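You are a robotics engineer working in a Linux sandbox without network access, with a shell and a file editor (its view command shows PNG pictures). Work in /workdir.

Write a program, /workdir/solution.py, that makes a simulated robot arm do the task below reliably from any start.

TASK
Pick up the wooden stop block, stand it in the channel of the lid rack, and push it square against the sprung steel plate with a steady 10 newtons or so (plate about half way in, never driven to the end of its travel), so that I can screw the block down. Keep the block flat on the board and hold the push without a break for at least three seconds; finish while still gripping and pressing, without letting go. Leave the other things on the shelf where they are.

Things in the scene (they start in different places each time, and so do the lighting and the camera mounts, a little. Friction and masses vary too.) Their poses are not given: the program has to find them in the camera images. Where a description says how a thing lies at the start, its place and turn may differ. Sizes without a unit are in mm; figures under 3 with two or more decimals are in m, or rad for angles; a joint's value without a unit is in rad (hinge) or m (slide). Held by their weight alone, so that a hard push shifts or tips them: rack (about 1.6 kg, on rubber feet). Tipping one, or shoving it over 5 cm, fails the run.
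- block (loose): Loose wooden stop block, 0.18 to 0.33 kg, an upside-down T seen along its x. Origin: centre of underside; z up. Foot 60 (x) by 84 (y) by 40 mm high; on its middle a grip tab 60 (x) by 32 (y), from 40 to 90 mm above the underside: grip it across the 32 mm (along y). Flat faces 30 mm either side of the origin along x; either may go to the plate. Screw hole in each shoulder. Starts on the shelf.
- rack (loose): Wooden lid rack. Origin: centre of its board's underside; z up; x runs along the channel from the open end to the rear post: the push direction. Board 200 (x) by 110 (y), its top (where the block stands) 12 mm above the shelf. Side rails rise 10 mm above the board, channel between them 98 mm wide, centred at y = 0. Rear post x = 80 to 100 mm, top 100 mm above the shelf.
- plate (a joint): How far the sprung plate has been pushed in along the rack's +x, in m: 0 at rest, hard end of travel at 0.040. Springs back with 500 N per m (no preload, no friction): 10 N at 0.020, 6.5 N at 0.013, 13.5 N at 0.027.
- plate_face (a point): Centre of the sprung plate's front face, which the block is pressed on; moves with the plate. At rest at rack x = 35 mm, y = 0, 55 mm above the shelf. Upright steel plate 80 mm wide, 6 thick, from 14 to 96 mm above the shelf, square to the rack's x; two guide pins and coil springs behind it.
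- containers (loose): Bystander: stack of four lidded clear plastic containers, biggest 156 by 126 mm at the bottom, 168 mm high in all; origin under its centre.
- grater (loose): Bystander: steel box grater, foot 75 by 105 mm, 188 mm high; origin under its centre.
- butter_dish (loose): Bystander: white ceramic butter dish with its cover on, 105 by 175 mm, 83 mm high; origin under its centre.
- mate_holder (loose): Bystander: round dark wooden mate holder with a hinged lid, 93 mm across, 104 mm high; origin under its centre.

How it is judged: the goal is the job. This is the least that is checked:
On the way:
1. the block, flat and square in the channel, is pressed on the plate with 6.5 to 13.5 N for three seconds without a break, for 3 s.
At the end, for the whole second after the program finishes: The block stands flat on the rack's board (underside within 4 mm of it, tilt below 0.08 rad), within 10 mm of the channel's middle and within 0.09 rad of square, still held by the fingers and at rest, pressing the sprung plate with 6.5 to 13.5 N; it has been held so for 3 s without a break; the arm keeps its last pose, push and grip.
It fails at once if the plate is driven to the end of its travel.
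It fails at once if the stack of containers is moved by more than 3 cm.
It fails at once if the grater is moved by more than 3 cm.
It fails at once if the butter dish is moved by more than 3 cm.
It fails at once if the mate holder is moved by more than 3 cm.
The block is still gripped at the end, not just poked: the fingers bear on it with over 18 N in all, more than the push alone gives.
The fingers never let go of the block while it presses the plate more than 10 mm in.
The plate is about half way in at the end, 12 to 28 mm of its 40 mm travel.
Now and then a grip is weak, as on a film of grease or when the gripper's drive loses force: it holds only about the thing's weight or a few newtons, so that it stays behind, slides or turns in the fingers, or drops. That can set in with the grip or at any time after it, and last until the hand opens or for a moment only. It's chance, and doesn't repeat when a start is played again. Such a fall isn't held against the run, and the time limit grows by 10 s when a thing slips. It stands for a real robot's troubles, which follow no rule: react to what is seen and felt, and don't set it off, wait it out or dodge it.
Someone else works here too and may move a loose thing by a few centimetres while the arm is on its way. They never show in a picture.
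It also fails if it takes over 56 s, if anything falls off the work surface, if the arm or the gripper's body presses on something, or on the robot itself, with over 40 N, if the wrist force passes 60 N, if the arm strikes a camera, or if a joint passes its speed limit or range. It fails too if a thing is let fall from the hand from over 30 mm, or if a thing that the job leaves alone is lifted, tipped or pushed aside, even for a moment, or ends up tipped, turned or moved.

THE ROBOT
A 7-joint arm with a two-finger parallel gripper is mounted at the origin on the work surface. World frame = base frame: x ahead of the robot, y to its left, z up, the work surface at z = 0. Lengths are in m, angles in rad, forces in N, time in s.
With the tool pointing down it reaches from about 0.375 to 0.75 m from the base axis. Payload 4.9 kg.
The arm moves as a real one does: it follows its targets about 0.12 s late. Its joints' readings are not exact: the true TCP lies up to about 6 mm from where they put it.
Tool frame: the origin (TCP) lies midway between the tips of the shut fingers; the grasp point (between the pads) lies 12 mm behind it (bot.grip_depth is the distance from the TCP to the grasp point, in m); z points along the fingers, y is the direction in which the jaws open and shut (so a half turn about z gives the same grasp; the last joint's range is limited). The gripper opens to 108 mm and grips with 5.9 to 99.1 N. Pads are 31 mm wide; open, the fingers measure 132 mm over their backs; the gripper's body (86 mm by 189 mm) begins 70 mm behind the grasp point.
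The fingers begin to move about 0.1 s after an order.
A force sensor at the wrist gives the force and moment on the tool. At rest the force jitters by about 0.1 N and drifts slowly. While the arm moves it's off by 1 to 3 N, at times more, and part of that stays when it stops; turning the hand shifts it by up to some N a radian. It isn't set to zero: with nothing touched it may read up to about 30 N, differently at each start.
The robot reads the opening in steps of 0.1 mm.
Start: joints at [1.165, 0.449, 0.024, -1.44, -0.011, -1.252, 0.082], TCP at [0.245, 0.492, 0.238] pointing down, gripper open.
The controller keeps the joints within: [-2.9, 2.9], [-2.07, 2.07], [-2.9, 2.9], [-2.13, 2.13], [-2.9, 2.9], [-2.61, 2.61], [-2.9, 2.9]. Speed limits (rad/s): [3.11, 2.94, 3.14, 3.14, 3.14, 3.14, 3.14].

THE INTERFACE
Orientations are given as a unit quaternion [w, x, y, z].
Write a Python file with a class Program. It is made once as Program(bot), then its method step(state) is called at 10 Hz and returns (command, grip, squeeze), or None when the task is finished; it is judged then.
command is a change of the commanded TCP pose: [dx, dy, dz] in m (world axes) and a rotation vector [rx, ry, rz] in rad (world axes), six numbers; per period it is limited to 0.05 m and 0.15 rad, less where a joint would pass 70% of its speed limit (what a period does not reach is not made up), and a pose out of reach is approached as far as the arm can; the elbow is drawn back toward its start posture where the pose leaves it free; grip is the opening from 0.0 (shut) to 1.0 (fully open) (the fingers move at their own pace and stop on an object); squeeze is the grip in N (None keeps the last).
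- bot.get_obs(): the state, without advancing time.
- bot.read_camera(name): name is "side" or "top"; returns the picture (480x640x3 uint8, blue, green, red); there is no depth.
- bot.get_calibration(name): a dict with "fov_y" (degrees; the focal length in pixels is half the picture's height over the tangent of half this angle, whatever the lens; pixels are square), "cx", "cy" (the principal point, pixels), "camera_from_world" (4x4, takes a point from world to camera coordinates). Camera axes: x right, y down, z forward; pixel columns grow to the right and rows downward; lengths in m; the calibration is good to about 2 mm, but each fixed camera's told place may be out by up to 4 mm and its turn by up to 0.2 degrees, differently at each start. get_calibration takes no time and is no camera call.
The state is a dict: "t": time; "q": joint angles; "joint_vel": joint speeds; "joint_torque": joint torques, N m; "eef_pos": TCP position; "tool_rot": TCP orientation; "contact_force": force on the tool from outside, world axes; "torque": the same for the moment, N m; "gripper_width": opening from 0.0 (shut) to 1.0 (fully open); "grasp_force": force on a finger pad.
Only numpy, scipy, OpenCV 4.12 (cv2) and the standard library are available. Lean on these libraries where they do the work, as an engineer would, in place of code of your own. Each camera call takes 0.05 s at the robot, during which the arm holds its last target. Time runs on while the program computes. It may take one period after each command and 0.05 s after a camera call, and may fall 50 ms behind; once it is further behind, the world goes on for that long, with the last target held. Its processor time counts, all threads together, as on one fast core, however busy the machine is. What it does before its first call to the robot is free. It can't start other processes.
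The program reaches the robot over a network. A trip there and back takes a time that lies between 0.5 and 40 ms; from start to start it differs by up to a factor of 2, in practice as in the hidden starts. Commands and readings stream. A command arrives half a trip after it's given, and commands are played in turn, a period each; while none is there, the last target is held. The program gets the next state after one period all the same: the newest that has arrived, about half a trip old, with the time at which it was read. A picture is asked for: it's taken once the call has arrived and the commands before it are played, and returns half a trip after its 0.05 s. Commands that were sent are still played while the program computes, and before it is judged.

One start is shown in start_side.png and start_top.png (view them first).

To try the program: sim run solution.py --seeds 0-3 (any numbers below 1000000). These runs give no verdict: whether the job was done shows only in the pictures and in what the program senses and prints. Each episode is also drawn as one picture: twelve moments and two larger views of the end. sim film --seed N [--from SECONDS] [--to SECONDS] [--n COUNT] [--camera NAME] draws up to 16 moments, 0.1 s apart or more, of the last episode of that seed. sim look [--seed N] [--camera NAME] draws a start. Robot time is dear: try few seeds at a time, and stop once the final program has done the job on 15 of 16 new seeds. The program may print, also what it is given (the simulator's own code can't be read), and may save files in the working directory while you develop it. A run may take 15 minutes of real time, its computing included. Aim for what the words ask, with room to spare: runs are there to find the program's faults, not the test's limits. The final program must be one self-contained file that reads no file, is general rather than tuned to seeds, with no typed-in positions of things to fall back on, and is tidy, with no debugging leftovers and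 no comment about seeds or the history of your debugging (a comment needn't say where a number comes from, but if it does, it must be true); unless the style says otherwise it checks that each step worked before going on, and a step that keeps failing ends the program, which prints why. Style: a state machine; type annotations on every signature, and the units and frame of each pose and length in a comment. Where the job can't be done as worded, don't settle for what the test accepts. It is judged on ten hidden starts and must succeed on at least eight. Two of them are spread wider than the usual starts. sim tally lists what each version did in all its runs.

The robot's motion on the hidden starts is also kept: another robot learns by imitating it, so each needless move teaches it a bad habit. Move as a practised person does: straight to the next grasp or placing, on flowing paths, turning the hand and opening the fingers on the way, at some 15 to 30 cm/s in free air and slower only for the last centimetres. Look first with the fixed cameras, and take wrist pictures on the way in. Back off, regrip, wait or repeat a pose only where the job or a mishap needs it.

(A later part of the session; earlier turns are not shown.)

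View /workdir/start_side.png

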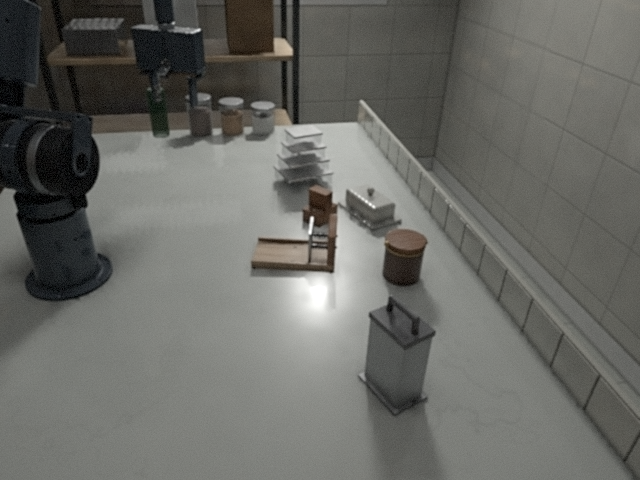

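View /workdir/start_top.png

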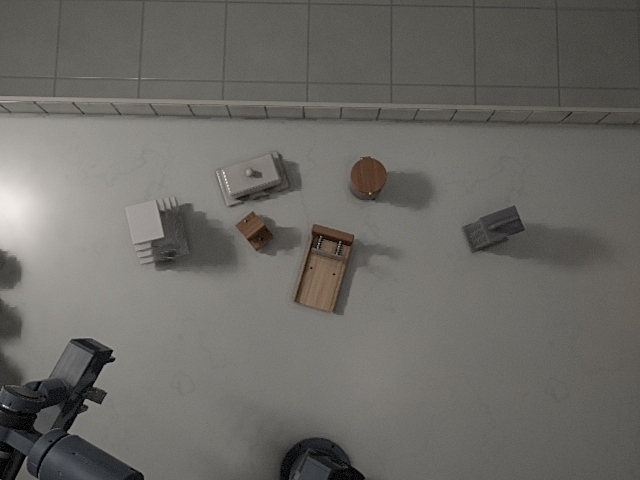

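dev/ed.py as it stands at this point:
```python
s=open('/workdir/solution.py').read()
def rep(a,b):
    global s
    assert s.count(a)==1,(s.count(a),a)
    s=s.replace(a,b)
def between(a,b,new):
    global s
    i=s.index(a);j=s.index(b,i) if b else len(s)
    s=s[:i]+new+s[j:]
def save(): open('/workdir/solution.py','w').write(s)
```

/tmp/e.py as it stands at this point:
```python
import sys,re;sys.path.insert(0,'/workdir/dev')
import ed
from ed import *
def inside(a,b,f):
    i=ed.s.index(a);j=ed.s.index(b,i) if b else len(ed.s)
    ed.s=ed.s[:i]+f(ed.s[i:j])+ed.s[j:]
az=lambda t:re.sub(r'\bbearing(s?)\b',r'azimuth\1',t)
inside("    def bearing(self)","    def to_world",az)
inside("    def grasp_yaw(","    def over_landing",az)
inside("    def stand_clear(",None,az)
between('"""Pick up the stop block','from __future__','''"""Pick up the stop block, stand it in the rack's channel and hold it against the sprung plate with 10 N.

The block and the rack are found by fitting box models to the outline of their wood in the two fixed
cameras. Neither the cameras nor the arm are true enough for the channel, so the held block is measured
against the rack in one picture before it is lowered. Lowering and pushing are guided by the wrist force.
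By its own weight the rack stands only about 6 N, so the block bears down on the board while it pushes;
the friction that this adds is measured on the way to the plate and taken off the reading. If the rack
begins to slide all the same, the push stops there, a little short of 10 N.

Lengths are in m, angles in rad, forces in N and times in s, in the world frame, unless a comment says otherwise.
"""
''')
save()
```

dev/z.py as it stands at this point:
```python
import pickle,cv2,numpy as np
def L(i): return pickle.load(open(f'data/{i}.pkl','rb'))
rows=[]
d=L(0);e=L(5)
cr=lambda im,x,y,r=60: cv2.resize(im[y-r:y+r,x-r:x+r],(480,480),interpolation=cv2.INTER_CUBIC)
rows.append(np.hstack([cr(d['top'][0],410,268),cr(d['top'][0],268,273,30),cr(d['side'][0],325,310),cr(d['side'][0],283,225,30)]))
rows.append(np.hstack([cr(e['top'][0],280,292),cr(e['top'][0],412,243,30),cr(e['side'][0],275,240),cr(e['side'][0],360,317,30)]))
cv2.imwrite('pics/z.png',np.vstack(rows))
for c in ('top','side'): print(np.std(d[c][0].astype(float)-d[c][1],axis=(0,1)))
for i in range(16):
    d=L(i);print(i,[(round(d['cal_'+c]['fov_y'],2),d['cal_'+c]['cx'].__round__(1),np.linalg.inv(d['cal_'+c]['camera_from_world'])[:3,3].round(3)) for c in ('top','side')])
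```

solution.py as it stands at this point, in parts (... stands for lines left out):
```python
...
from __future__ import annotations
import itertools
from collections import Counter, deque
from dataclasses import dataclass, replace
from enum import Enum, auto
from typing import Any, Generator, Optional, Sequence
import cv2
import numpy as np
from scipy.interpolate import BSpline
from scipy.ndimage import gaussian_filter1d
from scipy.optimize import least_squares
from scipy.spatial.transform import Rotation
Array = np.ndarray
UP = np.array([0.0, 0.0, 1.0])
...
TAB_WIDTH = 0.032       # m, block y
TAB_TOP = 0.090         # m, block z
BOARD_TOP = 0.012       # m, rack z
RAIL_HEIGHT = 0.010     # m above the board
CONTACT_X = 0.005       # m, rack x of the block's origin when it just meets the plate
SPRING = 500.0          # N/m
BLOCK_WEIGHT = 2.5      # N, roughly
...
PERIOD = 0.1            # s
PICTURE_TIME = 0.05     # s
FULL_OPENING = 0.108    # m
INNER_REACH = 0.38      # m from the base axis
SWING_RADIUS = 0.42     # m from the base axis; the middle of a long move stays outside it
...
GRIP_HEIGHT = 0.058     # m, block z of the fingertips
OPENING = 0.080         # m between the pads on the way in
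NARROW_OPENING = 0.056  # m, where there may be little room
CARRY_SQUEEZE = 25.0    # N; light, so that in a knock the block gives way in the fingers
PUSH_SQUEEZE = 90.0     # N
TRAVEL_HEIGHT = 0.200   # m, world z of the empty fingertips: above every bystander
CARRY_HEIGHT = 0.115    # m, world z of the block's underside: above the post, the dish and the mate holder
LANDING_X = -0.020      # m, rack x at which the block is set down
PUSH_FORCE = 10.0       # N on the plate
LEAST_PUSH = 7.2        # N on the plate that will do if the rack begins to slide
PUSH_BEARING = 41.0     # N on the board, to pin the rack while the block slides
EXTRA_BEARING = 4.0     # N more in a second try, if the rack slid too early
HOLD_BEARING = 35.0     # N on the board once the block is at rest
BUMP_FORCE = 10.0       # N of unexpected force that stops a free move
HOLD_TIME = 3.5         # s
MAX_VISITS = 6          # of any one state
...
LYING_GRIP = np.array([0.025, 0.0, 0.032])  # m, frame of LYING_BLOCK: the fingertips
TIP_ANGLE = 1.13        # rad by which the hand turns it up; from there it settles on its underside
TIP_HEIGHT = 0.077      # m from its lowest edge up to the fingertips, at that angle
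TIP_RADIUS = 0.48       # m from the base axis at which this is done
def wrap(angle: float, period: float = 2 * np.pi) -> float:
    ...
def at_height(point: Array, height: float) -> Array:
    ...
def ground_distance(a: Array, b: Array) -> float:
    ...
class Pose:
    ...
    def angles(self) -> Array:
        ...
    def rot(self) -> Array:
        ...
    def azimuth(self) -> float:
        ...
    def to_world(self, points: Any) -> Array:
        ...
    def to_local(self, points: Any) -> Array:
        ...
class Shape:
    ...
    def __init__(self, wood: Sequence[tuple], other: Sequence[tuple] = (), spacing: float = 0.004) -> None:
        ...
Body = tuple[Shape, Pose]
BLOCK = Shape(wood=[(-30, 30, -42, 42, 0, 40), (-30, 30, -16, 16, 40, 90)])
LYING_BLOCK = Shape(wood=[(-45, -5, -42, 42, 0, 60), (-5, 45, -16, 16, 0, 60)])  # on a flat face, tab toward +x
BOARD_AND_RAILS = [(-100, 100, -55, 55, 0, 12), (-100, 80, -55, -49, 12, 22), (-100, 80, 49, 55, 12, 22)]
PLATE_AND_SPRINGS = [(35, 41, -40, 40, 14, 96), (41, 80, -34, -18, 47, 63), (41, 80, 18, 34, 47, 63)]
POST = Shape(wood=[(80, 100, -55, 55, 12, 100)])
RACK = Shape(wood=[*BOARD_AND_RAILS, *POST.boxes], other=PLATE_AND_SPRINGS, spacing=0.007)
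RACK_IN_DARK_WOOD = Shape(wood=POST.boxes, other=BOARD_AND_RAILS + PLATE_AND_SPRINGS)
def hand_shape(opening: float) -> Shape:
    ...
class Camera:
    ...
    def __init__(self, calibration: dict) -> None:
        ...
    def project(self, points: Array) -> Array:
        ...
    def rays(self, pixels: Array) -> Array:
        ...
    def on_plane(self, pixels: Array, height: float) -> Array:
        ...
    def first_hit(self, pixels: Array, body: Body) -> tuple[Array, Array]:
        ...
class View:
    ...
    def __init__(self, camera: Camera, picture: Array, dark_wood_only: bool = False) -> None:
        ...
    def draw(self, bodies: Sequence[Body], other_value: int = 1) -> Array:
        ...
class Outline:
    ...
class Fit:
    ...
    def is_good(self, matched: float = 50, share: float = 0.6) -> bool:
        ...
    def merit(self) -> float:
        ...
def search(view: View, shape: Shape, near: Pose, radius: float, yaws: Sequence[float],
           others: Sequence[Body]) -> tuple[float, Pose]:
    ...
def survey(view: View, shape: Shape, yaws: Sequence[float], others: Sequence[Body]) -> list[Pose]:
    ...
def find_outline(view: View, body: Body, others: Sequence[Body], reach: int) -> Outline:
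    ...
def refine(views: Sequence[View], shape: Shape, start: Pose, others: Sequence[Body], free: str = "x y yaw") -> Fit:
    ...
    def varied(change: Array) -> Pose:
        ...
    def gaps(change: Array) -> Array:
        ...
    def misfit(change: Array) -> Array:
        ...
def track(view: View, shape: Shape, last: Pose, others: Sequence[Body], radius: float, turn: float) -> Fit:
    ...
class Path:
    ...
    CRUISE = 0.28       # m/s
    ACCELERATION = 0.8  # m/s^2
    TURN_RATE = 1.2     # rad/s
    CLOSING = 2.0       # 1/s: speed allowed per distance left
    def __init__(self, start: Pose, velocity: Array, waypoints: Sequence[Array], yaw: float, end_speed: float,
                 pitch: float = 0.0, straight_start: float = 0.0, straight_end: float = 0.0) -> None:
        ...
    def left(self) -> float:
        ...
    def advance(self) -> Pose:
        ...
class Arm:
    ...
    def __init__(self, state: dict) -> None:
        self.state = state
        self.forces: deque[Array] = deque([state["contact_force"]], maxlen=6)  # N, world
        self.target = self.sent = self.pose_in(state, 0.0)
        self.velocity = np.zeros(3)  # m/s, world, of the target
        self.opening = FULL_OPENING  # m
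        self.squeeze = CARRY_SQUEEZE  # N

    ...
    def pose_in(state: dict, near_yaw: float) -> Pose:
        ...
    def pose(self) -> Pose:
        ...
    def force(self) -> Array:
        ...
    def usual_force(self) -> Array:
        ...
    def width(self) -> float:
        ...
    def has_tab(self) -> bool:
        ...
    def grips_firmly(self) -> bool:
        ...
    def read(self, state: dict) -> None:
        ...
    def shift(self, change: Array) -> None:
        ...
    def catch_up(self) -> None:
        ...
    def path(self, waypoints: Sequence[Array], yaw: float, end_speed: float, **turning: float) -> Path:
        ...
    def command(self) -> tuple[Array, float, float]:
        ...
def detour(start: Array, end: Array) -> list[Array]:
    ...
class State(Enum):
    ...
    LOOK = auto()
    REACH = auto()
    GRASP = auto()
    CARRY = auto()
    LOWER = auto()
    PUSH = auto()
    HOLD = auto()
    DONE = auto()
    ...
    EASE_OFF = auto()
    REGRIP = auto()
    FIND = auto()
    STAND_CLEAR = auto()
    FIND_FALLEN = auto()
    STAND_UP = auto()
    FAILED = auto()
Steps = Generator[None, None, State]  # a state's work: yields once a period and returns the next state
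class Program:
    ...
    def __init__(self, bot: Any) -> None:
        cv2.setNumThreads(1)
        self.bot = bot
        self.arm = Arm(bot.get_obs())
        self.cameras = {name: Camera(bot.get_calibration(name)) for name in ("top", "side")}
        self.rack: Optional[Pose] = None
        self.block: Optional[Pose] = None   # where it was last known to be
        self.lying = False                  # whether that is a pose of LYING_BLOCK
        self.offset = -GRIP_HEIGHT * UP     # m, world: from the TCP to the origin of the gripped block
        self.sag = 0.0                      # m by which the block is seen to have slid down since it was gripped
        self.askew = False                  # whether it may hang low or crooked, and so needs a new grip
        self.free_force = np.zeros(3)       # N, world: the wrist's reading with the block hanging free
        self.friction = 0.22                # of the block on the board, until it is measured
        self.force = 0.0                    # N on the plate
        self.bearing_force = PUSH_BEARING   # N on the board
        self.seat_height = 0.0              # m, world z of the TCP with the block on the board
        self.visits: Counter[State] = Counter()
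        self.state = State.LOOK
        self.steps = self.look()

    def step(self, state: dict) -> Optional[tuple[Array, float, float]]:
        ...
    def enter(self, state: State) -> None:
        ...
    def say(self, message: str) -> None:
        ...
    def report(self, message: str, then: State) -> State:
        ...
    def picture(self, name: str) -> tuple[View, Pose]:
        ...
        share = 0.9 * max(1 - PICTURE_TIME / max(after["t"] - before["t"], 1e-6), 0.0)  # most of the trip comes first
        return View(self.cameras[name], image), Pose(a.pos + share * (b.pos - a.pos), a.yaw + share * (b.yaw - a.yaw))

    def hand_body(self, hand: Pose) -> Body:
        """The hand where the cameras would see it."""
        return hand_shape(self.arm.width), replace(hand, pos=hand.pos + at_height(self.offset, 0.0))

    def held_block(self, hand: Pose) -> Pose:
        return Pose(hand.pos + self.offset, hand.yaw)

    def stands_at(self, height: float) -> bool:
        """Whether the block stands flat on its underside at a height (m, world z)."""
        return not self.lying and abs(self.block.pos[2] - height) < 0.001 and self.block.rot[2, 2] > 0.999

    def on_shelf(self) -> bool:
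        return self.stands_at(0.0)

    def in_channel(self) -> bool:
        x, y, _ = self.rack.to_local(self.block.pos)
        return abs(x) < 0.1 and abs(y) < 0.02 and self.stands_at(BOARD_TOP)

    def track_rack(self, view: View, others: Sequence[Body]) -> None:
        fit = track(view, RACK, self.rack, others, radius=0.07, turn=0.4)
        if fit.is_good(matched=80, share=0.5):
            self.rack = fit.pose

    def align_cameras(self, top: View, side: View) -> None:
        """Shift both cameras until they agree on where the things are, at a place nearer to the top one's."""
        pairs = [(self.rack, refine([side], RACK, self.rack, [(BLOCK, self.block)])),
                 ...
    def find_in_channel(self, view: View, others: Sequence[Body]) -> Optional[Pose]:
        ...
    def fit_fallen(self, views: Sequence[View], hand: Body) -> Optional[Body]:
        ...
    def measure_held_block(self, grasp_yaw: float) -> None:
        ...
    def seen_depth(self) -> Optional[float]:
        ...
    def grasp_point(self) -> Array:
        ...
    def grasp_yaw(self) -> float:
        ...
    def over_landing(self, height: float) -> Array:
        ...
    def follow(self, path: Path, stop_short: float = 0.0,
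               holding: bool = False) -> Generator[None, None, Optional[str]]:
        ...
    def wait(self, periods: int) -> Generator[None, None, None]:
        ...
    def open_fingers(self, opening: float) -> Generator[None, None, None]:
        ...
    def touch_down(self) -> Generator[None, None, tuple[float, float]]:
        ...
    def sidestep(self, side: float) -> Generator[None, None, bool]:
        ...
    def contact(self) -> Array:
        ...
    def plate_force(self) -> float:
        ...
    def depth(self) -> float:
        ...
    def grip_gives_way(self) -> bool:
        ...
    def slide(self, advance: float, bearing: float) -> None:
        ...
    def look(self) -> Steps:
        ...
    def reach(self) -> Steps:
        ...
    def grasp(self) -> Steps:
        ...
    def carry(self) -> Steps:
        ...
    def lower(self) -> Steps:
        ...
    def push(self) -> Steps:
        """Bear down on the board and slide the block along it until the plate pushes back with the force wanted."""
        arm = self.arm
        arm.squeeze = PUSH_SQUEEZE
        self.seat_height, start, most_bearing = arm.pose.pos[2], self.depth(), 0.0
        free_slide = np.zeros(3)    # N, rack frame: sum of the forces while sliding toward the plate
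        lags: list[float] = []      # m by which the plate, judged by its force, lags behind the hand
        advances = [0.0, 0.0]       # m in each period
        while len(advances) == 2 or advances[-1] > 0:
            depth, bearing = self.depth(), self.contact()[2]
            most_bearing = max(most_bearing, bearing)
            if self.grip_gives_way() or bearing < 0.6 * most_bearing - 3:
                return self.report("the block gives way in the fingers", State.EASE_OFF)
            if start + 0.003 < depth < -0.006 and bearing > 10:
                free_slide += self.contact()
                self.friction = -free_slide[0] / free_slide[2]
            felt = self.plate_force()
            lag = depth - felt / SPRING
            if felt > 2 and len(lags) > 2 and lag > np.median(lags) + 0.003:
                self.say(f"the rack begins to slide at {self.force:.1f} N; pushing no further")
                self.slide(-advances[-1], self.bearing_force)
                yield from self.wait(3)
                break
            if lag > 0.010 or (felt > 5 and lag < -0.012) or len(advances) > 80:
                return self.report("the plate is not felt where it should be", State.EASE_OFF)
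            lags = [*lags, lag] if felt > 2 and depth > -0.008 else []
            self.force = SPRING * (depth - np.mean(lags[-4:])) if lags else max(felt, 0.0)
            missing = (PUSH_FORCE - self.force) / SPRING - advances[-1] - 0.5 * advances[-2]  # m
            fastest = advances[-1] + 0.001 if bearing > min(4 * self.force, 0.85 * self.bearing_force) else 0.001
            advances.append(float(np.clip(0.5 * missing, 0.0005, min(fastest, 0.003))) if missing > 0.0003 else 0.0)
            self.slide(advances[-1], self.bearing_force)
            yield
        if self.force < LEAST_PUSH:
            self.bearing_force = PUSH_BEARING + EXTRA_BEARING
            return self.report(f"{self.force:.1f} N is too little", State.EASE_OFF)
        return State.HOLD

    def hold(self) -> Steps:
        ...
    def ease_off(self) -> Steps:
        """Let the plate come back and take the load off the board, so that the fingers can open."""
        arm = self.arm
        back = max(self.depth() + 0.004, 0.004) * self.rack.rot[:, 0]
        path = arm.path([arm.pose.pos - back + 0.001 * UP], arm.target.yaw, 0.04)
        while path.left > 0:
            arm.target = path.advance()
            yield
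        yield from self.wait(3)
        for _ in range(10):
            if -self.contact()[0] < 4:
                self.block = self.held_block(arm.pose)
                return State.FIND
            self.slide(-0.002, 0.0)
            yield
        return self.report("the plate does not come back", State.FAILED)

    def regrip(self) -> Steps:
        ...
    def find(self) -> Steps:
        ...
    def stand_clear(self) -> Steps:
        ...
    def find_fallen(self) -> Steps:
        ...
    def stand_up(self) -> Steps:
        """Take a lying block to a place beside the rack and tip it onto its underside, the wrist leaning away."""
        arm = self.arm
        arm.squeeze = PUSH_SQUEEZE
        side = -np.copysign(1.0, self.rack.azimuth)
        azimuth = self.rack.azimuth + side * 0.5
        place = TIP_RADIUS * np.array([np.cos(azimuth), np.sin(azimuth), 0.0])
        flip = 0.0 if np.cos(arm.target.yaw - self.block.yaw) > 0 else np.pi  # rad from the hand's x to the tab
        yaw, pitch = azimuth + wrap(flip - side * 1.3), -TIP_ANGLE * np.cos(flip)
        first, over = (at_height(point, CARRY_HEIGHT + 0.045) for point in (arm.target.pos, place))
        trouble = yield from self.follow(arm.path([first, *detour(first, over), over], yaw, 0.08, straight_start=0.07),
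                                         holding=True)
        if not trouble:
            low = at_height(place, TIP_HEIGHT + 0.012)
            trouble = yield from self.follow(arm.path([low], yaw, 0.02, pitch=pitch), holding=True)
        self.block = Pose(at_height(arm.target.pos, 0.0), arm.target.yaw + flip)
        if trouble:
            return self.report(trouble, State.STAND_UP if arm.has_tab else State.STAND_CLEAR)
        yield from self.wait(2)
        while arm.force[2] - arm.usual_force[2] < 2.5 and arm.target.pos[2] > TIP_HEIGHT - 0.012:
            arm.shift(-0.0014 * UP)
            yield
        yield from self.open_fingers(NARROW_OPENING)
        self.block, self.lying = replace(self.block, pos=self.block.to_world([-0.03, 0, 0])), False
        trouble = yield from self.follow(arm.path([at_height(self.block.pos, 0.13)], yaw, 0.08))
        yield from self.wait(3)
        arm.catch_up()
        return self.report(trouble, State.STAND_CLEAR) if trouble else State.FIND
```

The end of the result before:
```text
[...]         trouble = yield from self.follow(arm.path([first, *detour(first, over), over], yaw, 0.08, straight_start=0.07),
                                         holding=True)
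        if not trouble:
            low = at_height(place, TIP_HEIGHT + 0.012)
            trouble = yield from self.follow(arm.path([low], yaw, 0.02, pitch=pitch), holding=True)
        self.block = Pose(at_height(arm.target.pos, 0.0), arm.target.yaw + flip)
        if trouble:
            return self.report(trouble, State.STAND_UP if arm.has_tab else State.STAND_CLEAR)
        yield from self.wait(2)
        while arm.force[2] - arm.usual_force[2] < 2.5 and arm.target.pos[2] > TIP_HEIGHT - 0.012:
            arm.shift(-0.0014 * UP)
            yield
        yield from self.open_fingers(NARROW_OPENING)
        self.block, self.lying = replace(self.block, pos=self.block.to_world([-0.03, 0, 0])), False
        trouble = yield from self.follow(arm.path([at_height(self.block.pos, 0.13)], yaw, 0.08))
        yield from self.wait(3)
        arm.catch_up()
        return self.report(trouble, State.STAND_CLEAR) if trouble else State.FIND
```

```bash
cd /workdir && cat > /tmp/e.py <<'EOF'
import sys,re;sys.path.insert(0,'/workdir/dev')
import ed
from ed import *
rep("            if felt > 2 and len(lags) > 2 and lag > np.median(lags) + 0.003:","            if self.force > 6 and felt > 2 and lags and lag > np.median(lags) + 0.003:")
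rep('''    def held_block(self, hand: Pose) -> Pose:
''','''    def held_block(self, hand: Pose) -> Pose:
        """The gripped block's pose (world) for a pose (world) of the hand."""
''')
rep('''    def track_rack(self, view: View, others: Sequence[Body]) -> None:
''','''    def track_rack(self, view: View, others: Sequence[Body]) -> None:
        """Update the rack's pose (world), if it can be made out."""
''')
rep("        self.rack: Optional[Pose] = None\n        self.block: Optional[Pose] = None   # where it was last known to be",
    "        self.rack: Optional[Pose] = None    # world\n        self.block: Optional[Pose] = None   # world, where it was last known to be")
rep("# N, world\n        self.target = self.sent = self.pose_in(state, 0.0)\n","# N, world\n        self.target = self.sent = self.pose_in(state, 0.0)  # world: wanted, and ordered so far\n")
rep("""        place = TIP_RADIUS * np.array([np.cos(azimuth), np.sin(azimuth), 0.0])
""","""        place = TIP_RADIUS * np.array([np.cos(azimuth), np.sin(azimuth), 0.0])  # m, world
""")
rep("back = max(self.depth() + 0.004, 0.004) * self.rack.rot[:, 0]\n","back = max(self.depth() + 0.004, 0.004) * self.rack.rot[:, 0]  # m, world\n")
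assert '\n\n\n\n' not in ed.s
save()
EOF
python3 /tmp/e.py; awk 'length>120{print FILENAME": "FNR}' solution.py; grep -n -i 'seed\|debug' solution.py; python3 - <<'EOF'
import ast
t=ast.parse(open('/workdir/solution.py').read())
names={n.id for n in ast.walk(t) if isinstance(n,ast.Name) and isinstance(n.ctx,ast.Load)}|{n.attr for n in ast.walk(t) if isinstance(n,ast.Attribute)}
for n in ast.walk(t):
    if isinstance(n,ast.FunctionDef):
        if n.returns is None or any(a.annotation is None and a.arg!='self' for a in n.args.args): print('unannotated',n.name)
        if n.name not in names: print('unused?',n.name)
    if isinstance(n,(ast.Import,ast.ImportFrom)):
        for a in n.names:
            if (a.asname or a.name) not in names: print('import',a.name)
for n in t.body:
    if isinstance(n,ast.Assign) and n.targets[0].id not in names: print('const',n.targets[0].id)
EOF
sim run solution.py --seeds 1000-1003
```

```text
import annotations
unused? __init__
unused? __init__
unused? __init__
unused? __init__
unused? __init__
unused? __init__
unused? grasp
unused? carry
unused? push
unused? hold
unused? ease_off
unused? regrip
unused? find
unused? stand_clear
unused? find_fallen
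unused? stand_up
seed 1000: ran (16.42 s, 0.16 s of it while the program computed)
  peaks (forces smoothed over 0.04 s; joint_speed as a share of its limit): {'wrist_N': 44.99, 'joint_speed': 0.39}; upsets: ['block was moved 30 mm at 2.8 s']
  printed:
    15.0 s, HOLD: held 9.6 N on the plate for 3.5 s; the plate looks 18 mm in
seed 1001: ran (15.43 s, 0.17 s of it while the program computed)
  peaks (forces smoothed over 0.04 s; joint_speed as a share of its limit): {'wrist_N': 49.92, 'joint_speed': 0.39}; upsets: ['block was moved 31 mm at 2.0 s']
  printed:
    14.0 s, HOLD: held 9.6 N on the plate for 3.5 s; the plate looks 19 mm in
seed 1002: ran (16.55 s, 0.23 s of it while the program computed)
  peaks (forces smoothed over 0.04 s; joint_speed as a share of its limit): {'wrist_N': 45.46, 'joint_speed': 0.2}
  printed:
    11.3 s, PUSH: the rack begins to slide at 8.7 N; pushing no further
    15.1 s, HOLD: held 8.7 N on the plate for 3.5 s; the plate looks 19 mm in
seed 1003: ran (15.44 s, 0.24 s of it while the program computed)
  peaks (forces smoothed over 0.04 s; joint_speed as a share of its limit): {'wrist_N': 45.86, 'joint_speed': 0.2}; upsets: ['block was moved 34 mm at 1.4 s']
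  printed:
    14.0 s, HOLD: held 9.6 N on the plate for 3.5 s; the block is hard to see
seed 1000 drawn, picture: /workdir/pics/film_131_1000.png
seed 1001 drawn, picture: /workdir/pics/film_131_1001.png
seed 1002 drawn, picture: /workdir/pics/film_131_1002.png
seed 1003 drawn, picture: /workdir/pics/film_131_1003.png
4 run
```

View /workdir/pics/film_131_1003.png

```bash
cd /workdir && md5sum solution.py; sim run solution.py --seeds 1004-1007 | grep -v 'printed:'
```

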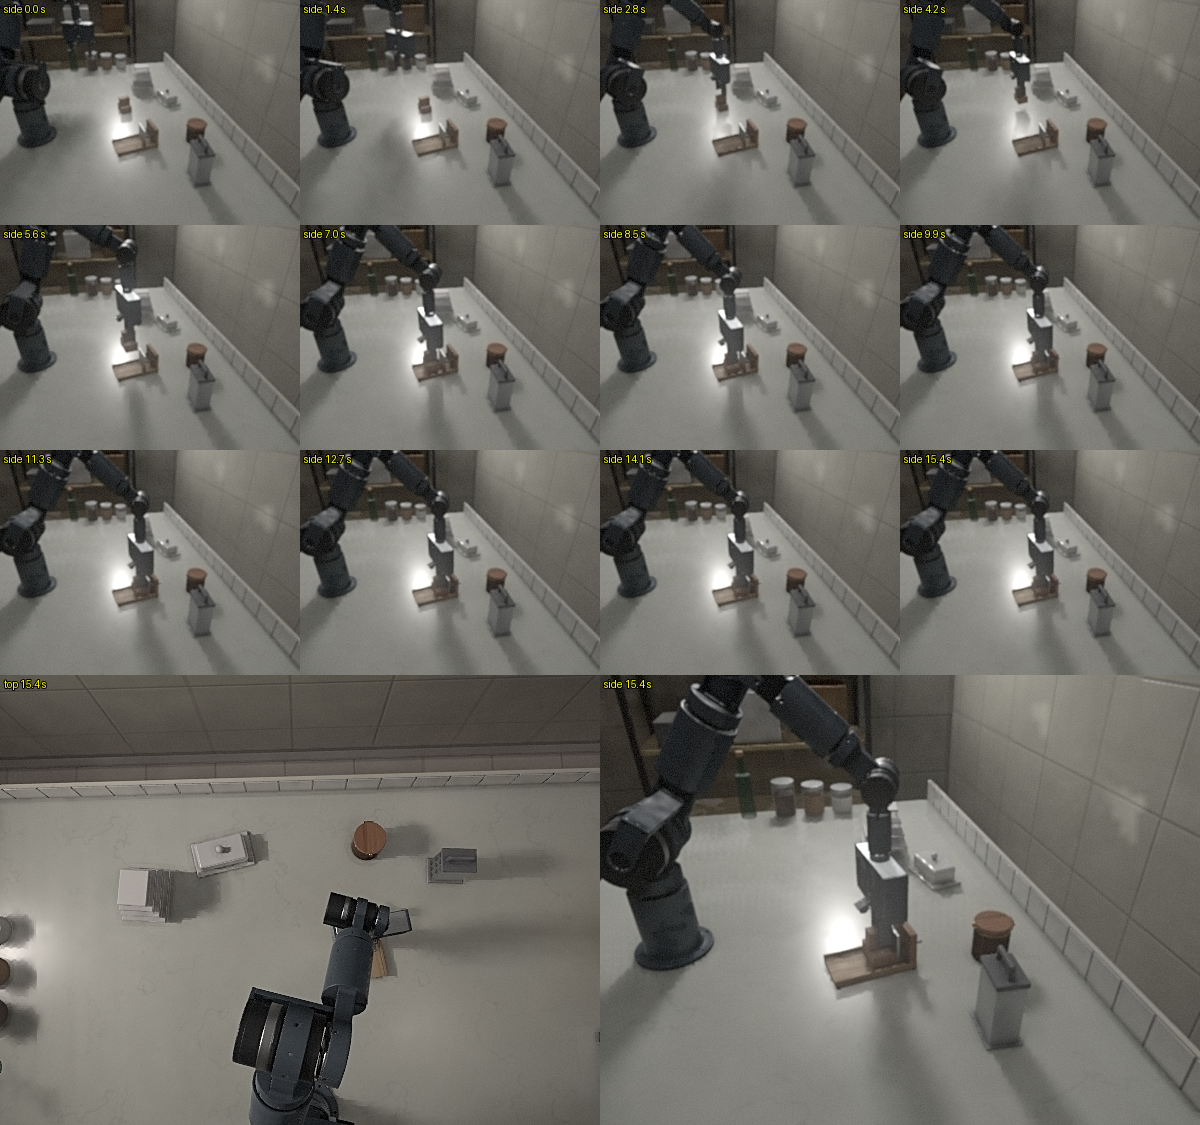

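```text
b7463068ba3cece8b7809f973e77cdb9  solution.py
seed 1004: ran (15.33 s, 0.17 s of it while the program computed)
  peaks (forces smoothed over 0.04 s; joint_speed as a share of its limit): {'wrist_N': 44.65, 'joint_speed': 0.28}; upsets: ['block was moved 32 mm at 2.0 s']
    13.9 s, HOLD: held 9.5 N on the plate for 3.5 s; the plate looks 21 mm in
seed 1005: ran (17.24 s, 0.18 s of it while the program computed)
  peaks (forces smoothed over 0.04 s; joint_speed as a share of its limit): {'wrist_N': 46.43, 'joint_speed': 0.23}
    7.5 s, LOWER: the block may stand on a rail; moving it over
    8.9 s, LOWER: the block needs a new grip (it landed 13 mm early)
    15.8 s, HOLD: held 9.6 N on the plate for 3.5 s; the plate looks 21 mm in
seed 1006: ran (16.63 s, 0.16 s of it while the program computed)
  peaks (forces smoothed over 0.04 s; joint_speed as a share of its limit): {'wrist_N': 46.22, 'joint_speed': 0.48}; upsets: ['block was moved 27 mm at 3.1 s']
    15.2 s, HOLD: held 9.6 N on the plate for 3.5 s; the plate looks 20 mm in
seed 1007: ran (16.97 s, 0.17 s of it while the program computed)
  peaks (forces smoothed over 0.04 s; joint_speed as a share of its limit): {'wrist_N': 44.75, 'joint_speed': 0.22}; upsets: ['block was moved 19 mm at 2.5 s']
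    15.6 s, HOLD: held 9.6 N on the plate for 3.5 s; the block is hard to see
seed 1004 drawn, picture: /workdir/pics/film_135_1004.png
seed 1005 drawn, picture: /workdir/pics/film_135_1005.png
seed 1006 drawn, picture: /workdir/pics/film_135_1006.png
seed 1007 drawn, picture: /workdir/pics/film_135_1007.png
4 run
```

```bash
cd /workdir && sim run solution.py --seeds 1008-1011 | grep -v 'printed:'
```

```bash
cd /workdir && sim run solution.py --seeds 1012-1015 | grep -v 'printed:'
```

```text
seed 1008: ran (15.69 s, 0.17 s of it while the program computed)
  peaks (forces smoothed over 0.04 s; joint_speed as a share of its limit): {'wrist_N': 45.46, 'joint_speed': 0.2}; upsets: ['block was moved 19 mm at 2.1 s']
    10.5 s, PUSH: the rack begins to slide at 9.2 N; pushing no further
    14.3 s, HOLD: held 9.2 N on the plate for 3.5 s; the block is hard to see
seed 1009: ran (15.44 s, 0.18 s of it while the program computed)
  peaks (forces smoothed over 0.04 s; joint_speed as a share of its limit): {'wrist_N': 48.4, 'joint_speed': 0.18}; upsets: ['block was moved 32 mm at 2.0 s']
    10.2 s, PUSH: the rack begins to slide at 9.4 N; pushing no further
    14.0 s, HOLD: held 9.4 N on the plate for 3.5 s; the block is hard to see
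seed 1010: ran (15.89 s, 0.18 s of it while the program computed)
  peaks (forces smoothed over 0.04 s; joint_speed as a share of its limit): {'wrist_N': 45.79, 'joint_speed': 0.19}
    14.5 s, HOLD: held 9.5 N on the plate for 3.5 s; the plate looks 18 mm in
seed 1011: ran (16.12 s, 0.17 s of it while the program computed)
  peaks (forces smoothed over 0.04 s; joint_speed as a share of its limit): {'wrist_N': 44.96, 'joint_speed': 0.22}; upsets: ['block was moved 32 mm at 2.9 s']
    10.9 s, PUSH: the rack begins to slide at 9.2 N; pushing no further
    14.7 s, HOLD: held 9.2 N on the plate for 3.5 s; the block is hard to see
seed 1008 drawn, picture: /workdir/pics/film_139_1008.png
seed 1009 drawn, picture: /workdir/pics/film_139_1009.png
seed 1010 drawn, picture: /workdir/pics/film_139_1010.png
seed 1011 drawn, picture: /workdir/pics/film_139_1011.png
4 run
```

```text
seed 1012: ran (15.26 s, 0.17 s of it while the program computed)
  peaks (forces smoothed over 0.04 s; joint_speed as a share of its limit): {'wrist_N': 49.14, 'joint_speed': 0.4}
    10.1 s, PUSH: the rack begins to slide at 9.0 N; pushing no further
    13.9 s, HOLD: held 9.0 N on the plate for 3.5 s; the plate looks 21 mm in
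seed 1013: ran (15.64 s, 0.28 s of it while the program computed)
  peaks (forces smoothed over 0.04 s; joint_speed as a share of its limit): {'wrist_N': 47.04, 'joint_speed': 0.25}; upsets: ['block was moved 30 mm at 2.1 s']
    14.2 s, HOLD: held 9.5 N on the plate for 3.5 s; the plate looks 21 mm in
seed 1014: ran (16.86 s, 0.16 s of it while the program computed)
  peaks (forces smoothed over 0.04 s; joint_speed as a share of its limit): {'wrist_N': 47.16, 'joint_speed': 0.37}
    11.7 s, PUSH: the rack begins to slide at 8.7 N; pushing no further
    15.5 s, HOLD: held 8.7 N on the plate for 3.5 s; the block is hard to see
seed 1015: ran (15.23 s, 0.16 s of it while the program computed)
  peaks (forces smoothed over 0.04 s; joint_speed as a share of its limit): {'wrist_N': 49.28, 'joint_speed': 0.4}; upsets: ['block was moved 29 mm at 2.4 s']
    13.8 s, HOLD: held 9.5 N on the plate for 3.5 s; the plate looks 17 mm in
seed 1012 drawn, picture: /workdir/pics/film_143_1012.png
seed 1013 drawn, picture: /workdir/pics/film_143_1013.png
seed 1014 drawn, picture: /workdir/pics/film_143_1014.png
seed 1015 drawn, picture: /workdir/pics/film_143_1015.png
4 run
```

```bash
cd /workdir && python3 - <<'EOF'
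import cv2,glob,numpy as np
T=[]
for s in range(1000,1016):
    im=cv2.imread(glob.glob(f'pics/film_*_{s}.png')[0])[675:,600:]
    f=im.astype(np.float32);sf=np.median(f[250:400,150:450].reshape(-1,3),0);n=f*128/sf
    m=((n[...,2]-n[...,0])>22).astype(np.uint8);m[:140]=0;m[340:]=0;m[:,:190]=0;m[:,385:]=0
    m=cv2.morphologyEx(m,cv2.MORPH_CLOSE,np.ones((5,5)));_,_,st,c=cv2.connectedComponentsWithStats(m);k=1+st[1:,2].argmax()
    x,y=c[k].astype(int);t=cv2.resize(im[y-55:y+35,x-55:x+60],None,fx=3,fy=3,interpolation=cv2.INTER_CUBIC)
    cv2.putText(t,str(s),(4,18),0,0.6,(0,255,255),2);T.append(t)
cv2.imwrite('pics/z.png',np.vstack([np.hstack(T[k:k+4]) for k in range(0,16,4)]))
EOF
sim tally; md5sum solution.py; wc -l solution.py
```

View /workdir/pics/z.png

```text
version 1, dev/cap.py: 2 runs, on seeds 0-1; peak wrist force 0 N, highest fall 0 mm, largest shift of a thing to be left alone 0 mm
version 2, dev/cap.py: 46 runs, on seeds 2-47; peak wrist force 0 N, highest fall 0 mm, largest shift of a thing to be left alone 0 mm
version 3, dev/ex.py: 3 runs, on seeds 0-2; peak wrist force 42 N, highest fall 0 mm, largest shift of a thing to be left alone 0 mm
version 4, dev/w.py: 4 runs, on seeds 0-2,35; peak wrist force 19 N, highest fall 0 mm, largest shift of a thing to be left alone 0 mm
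version 5, dev/fr.py: 4 runs, on seeds 1-4; peak wrist force 32 N, highest fall 0 mm, largest shift of a thing to be left alone 0 mm
version 6, dev/tm.py: 5 runs, on seeds 2,4-6,9; peak wrist force 4 N, highest fall 0 mm, largest shift of a thing to be left alone 0 mm
version 7, dev/w.py: 11 runs, on seeds 0-3,27,34,36-38; peak wrist force 52 N, highest fall 0 mm, largest shift of a thing to be left alone 0 mm
version 8, dev/pr.py: 24 runs, on seeds 0-22; peak wrist force 31 N, highest fall 0 mm, largest shift of a thing to be left alone 0 mm
version 9, dev/fi.py: 28 runs, on seeds 23-34,36,39-46; peak wrist force 67 N, highest fall 95 mm, largest shift of a thing to be left alone 0 mm
version 10, solution.py as it stands: 16 runs, on seeds 1000-1015; peak wrist force 50 N, highest fall 0 mm, largest shift of a thing to be left alone 0 mm
b7463068ba3cece8b7809f973e77cdb9  solution.py
1085 solution.py
```

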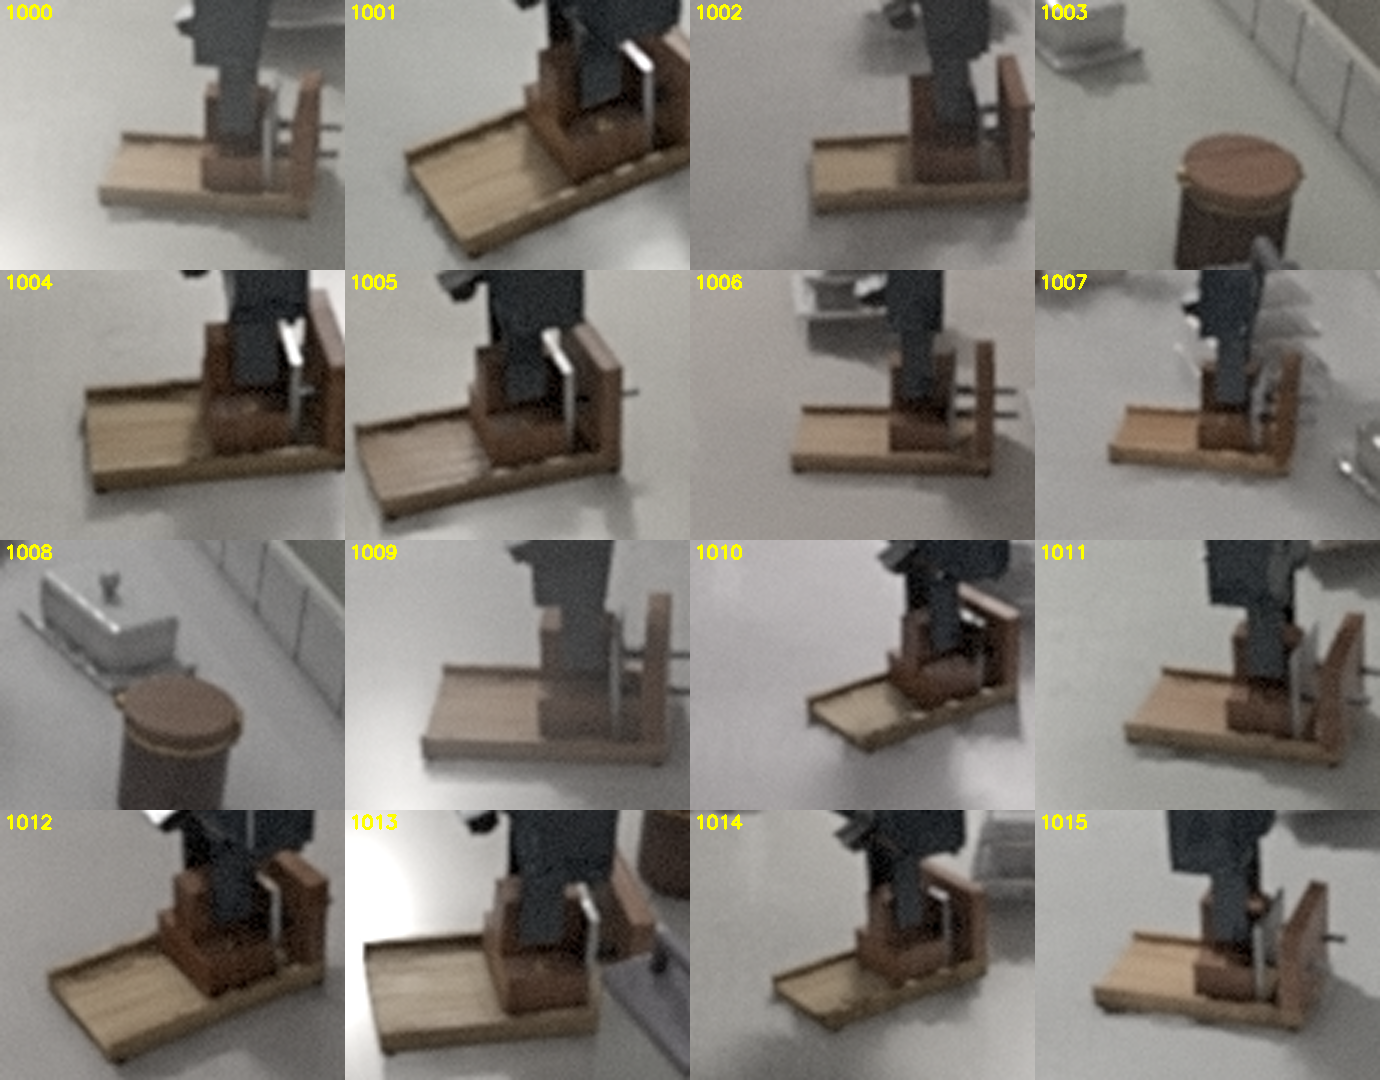

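View /workdir/pics/film_139_1008.png

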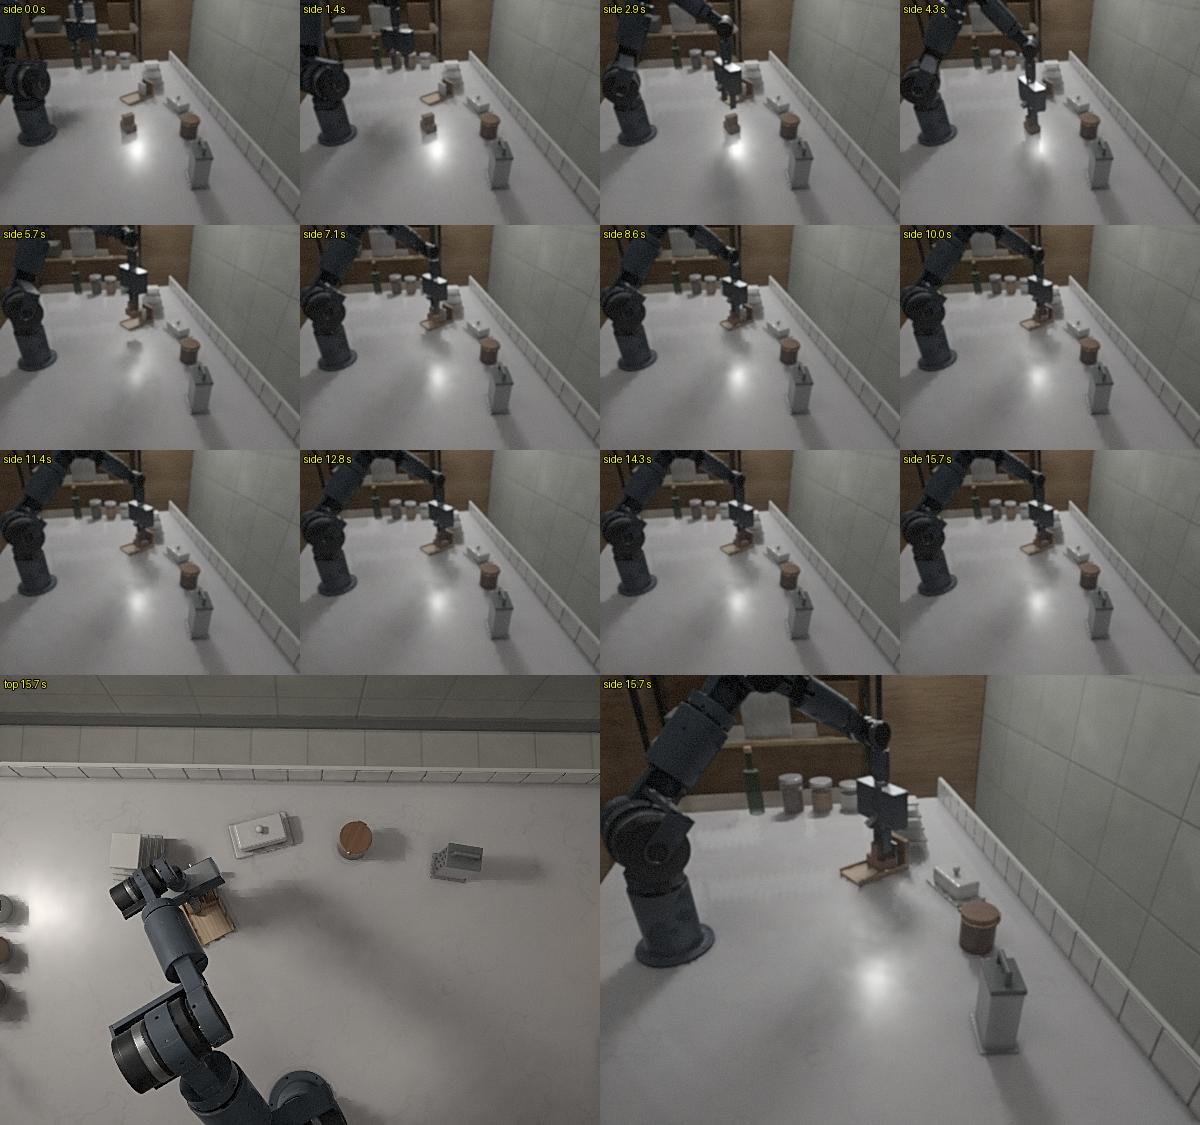

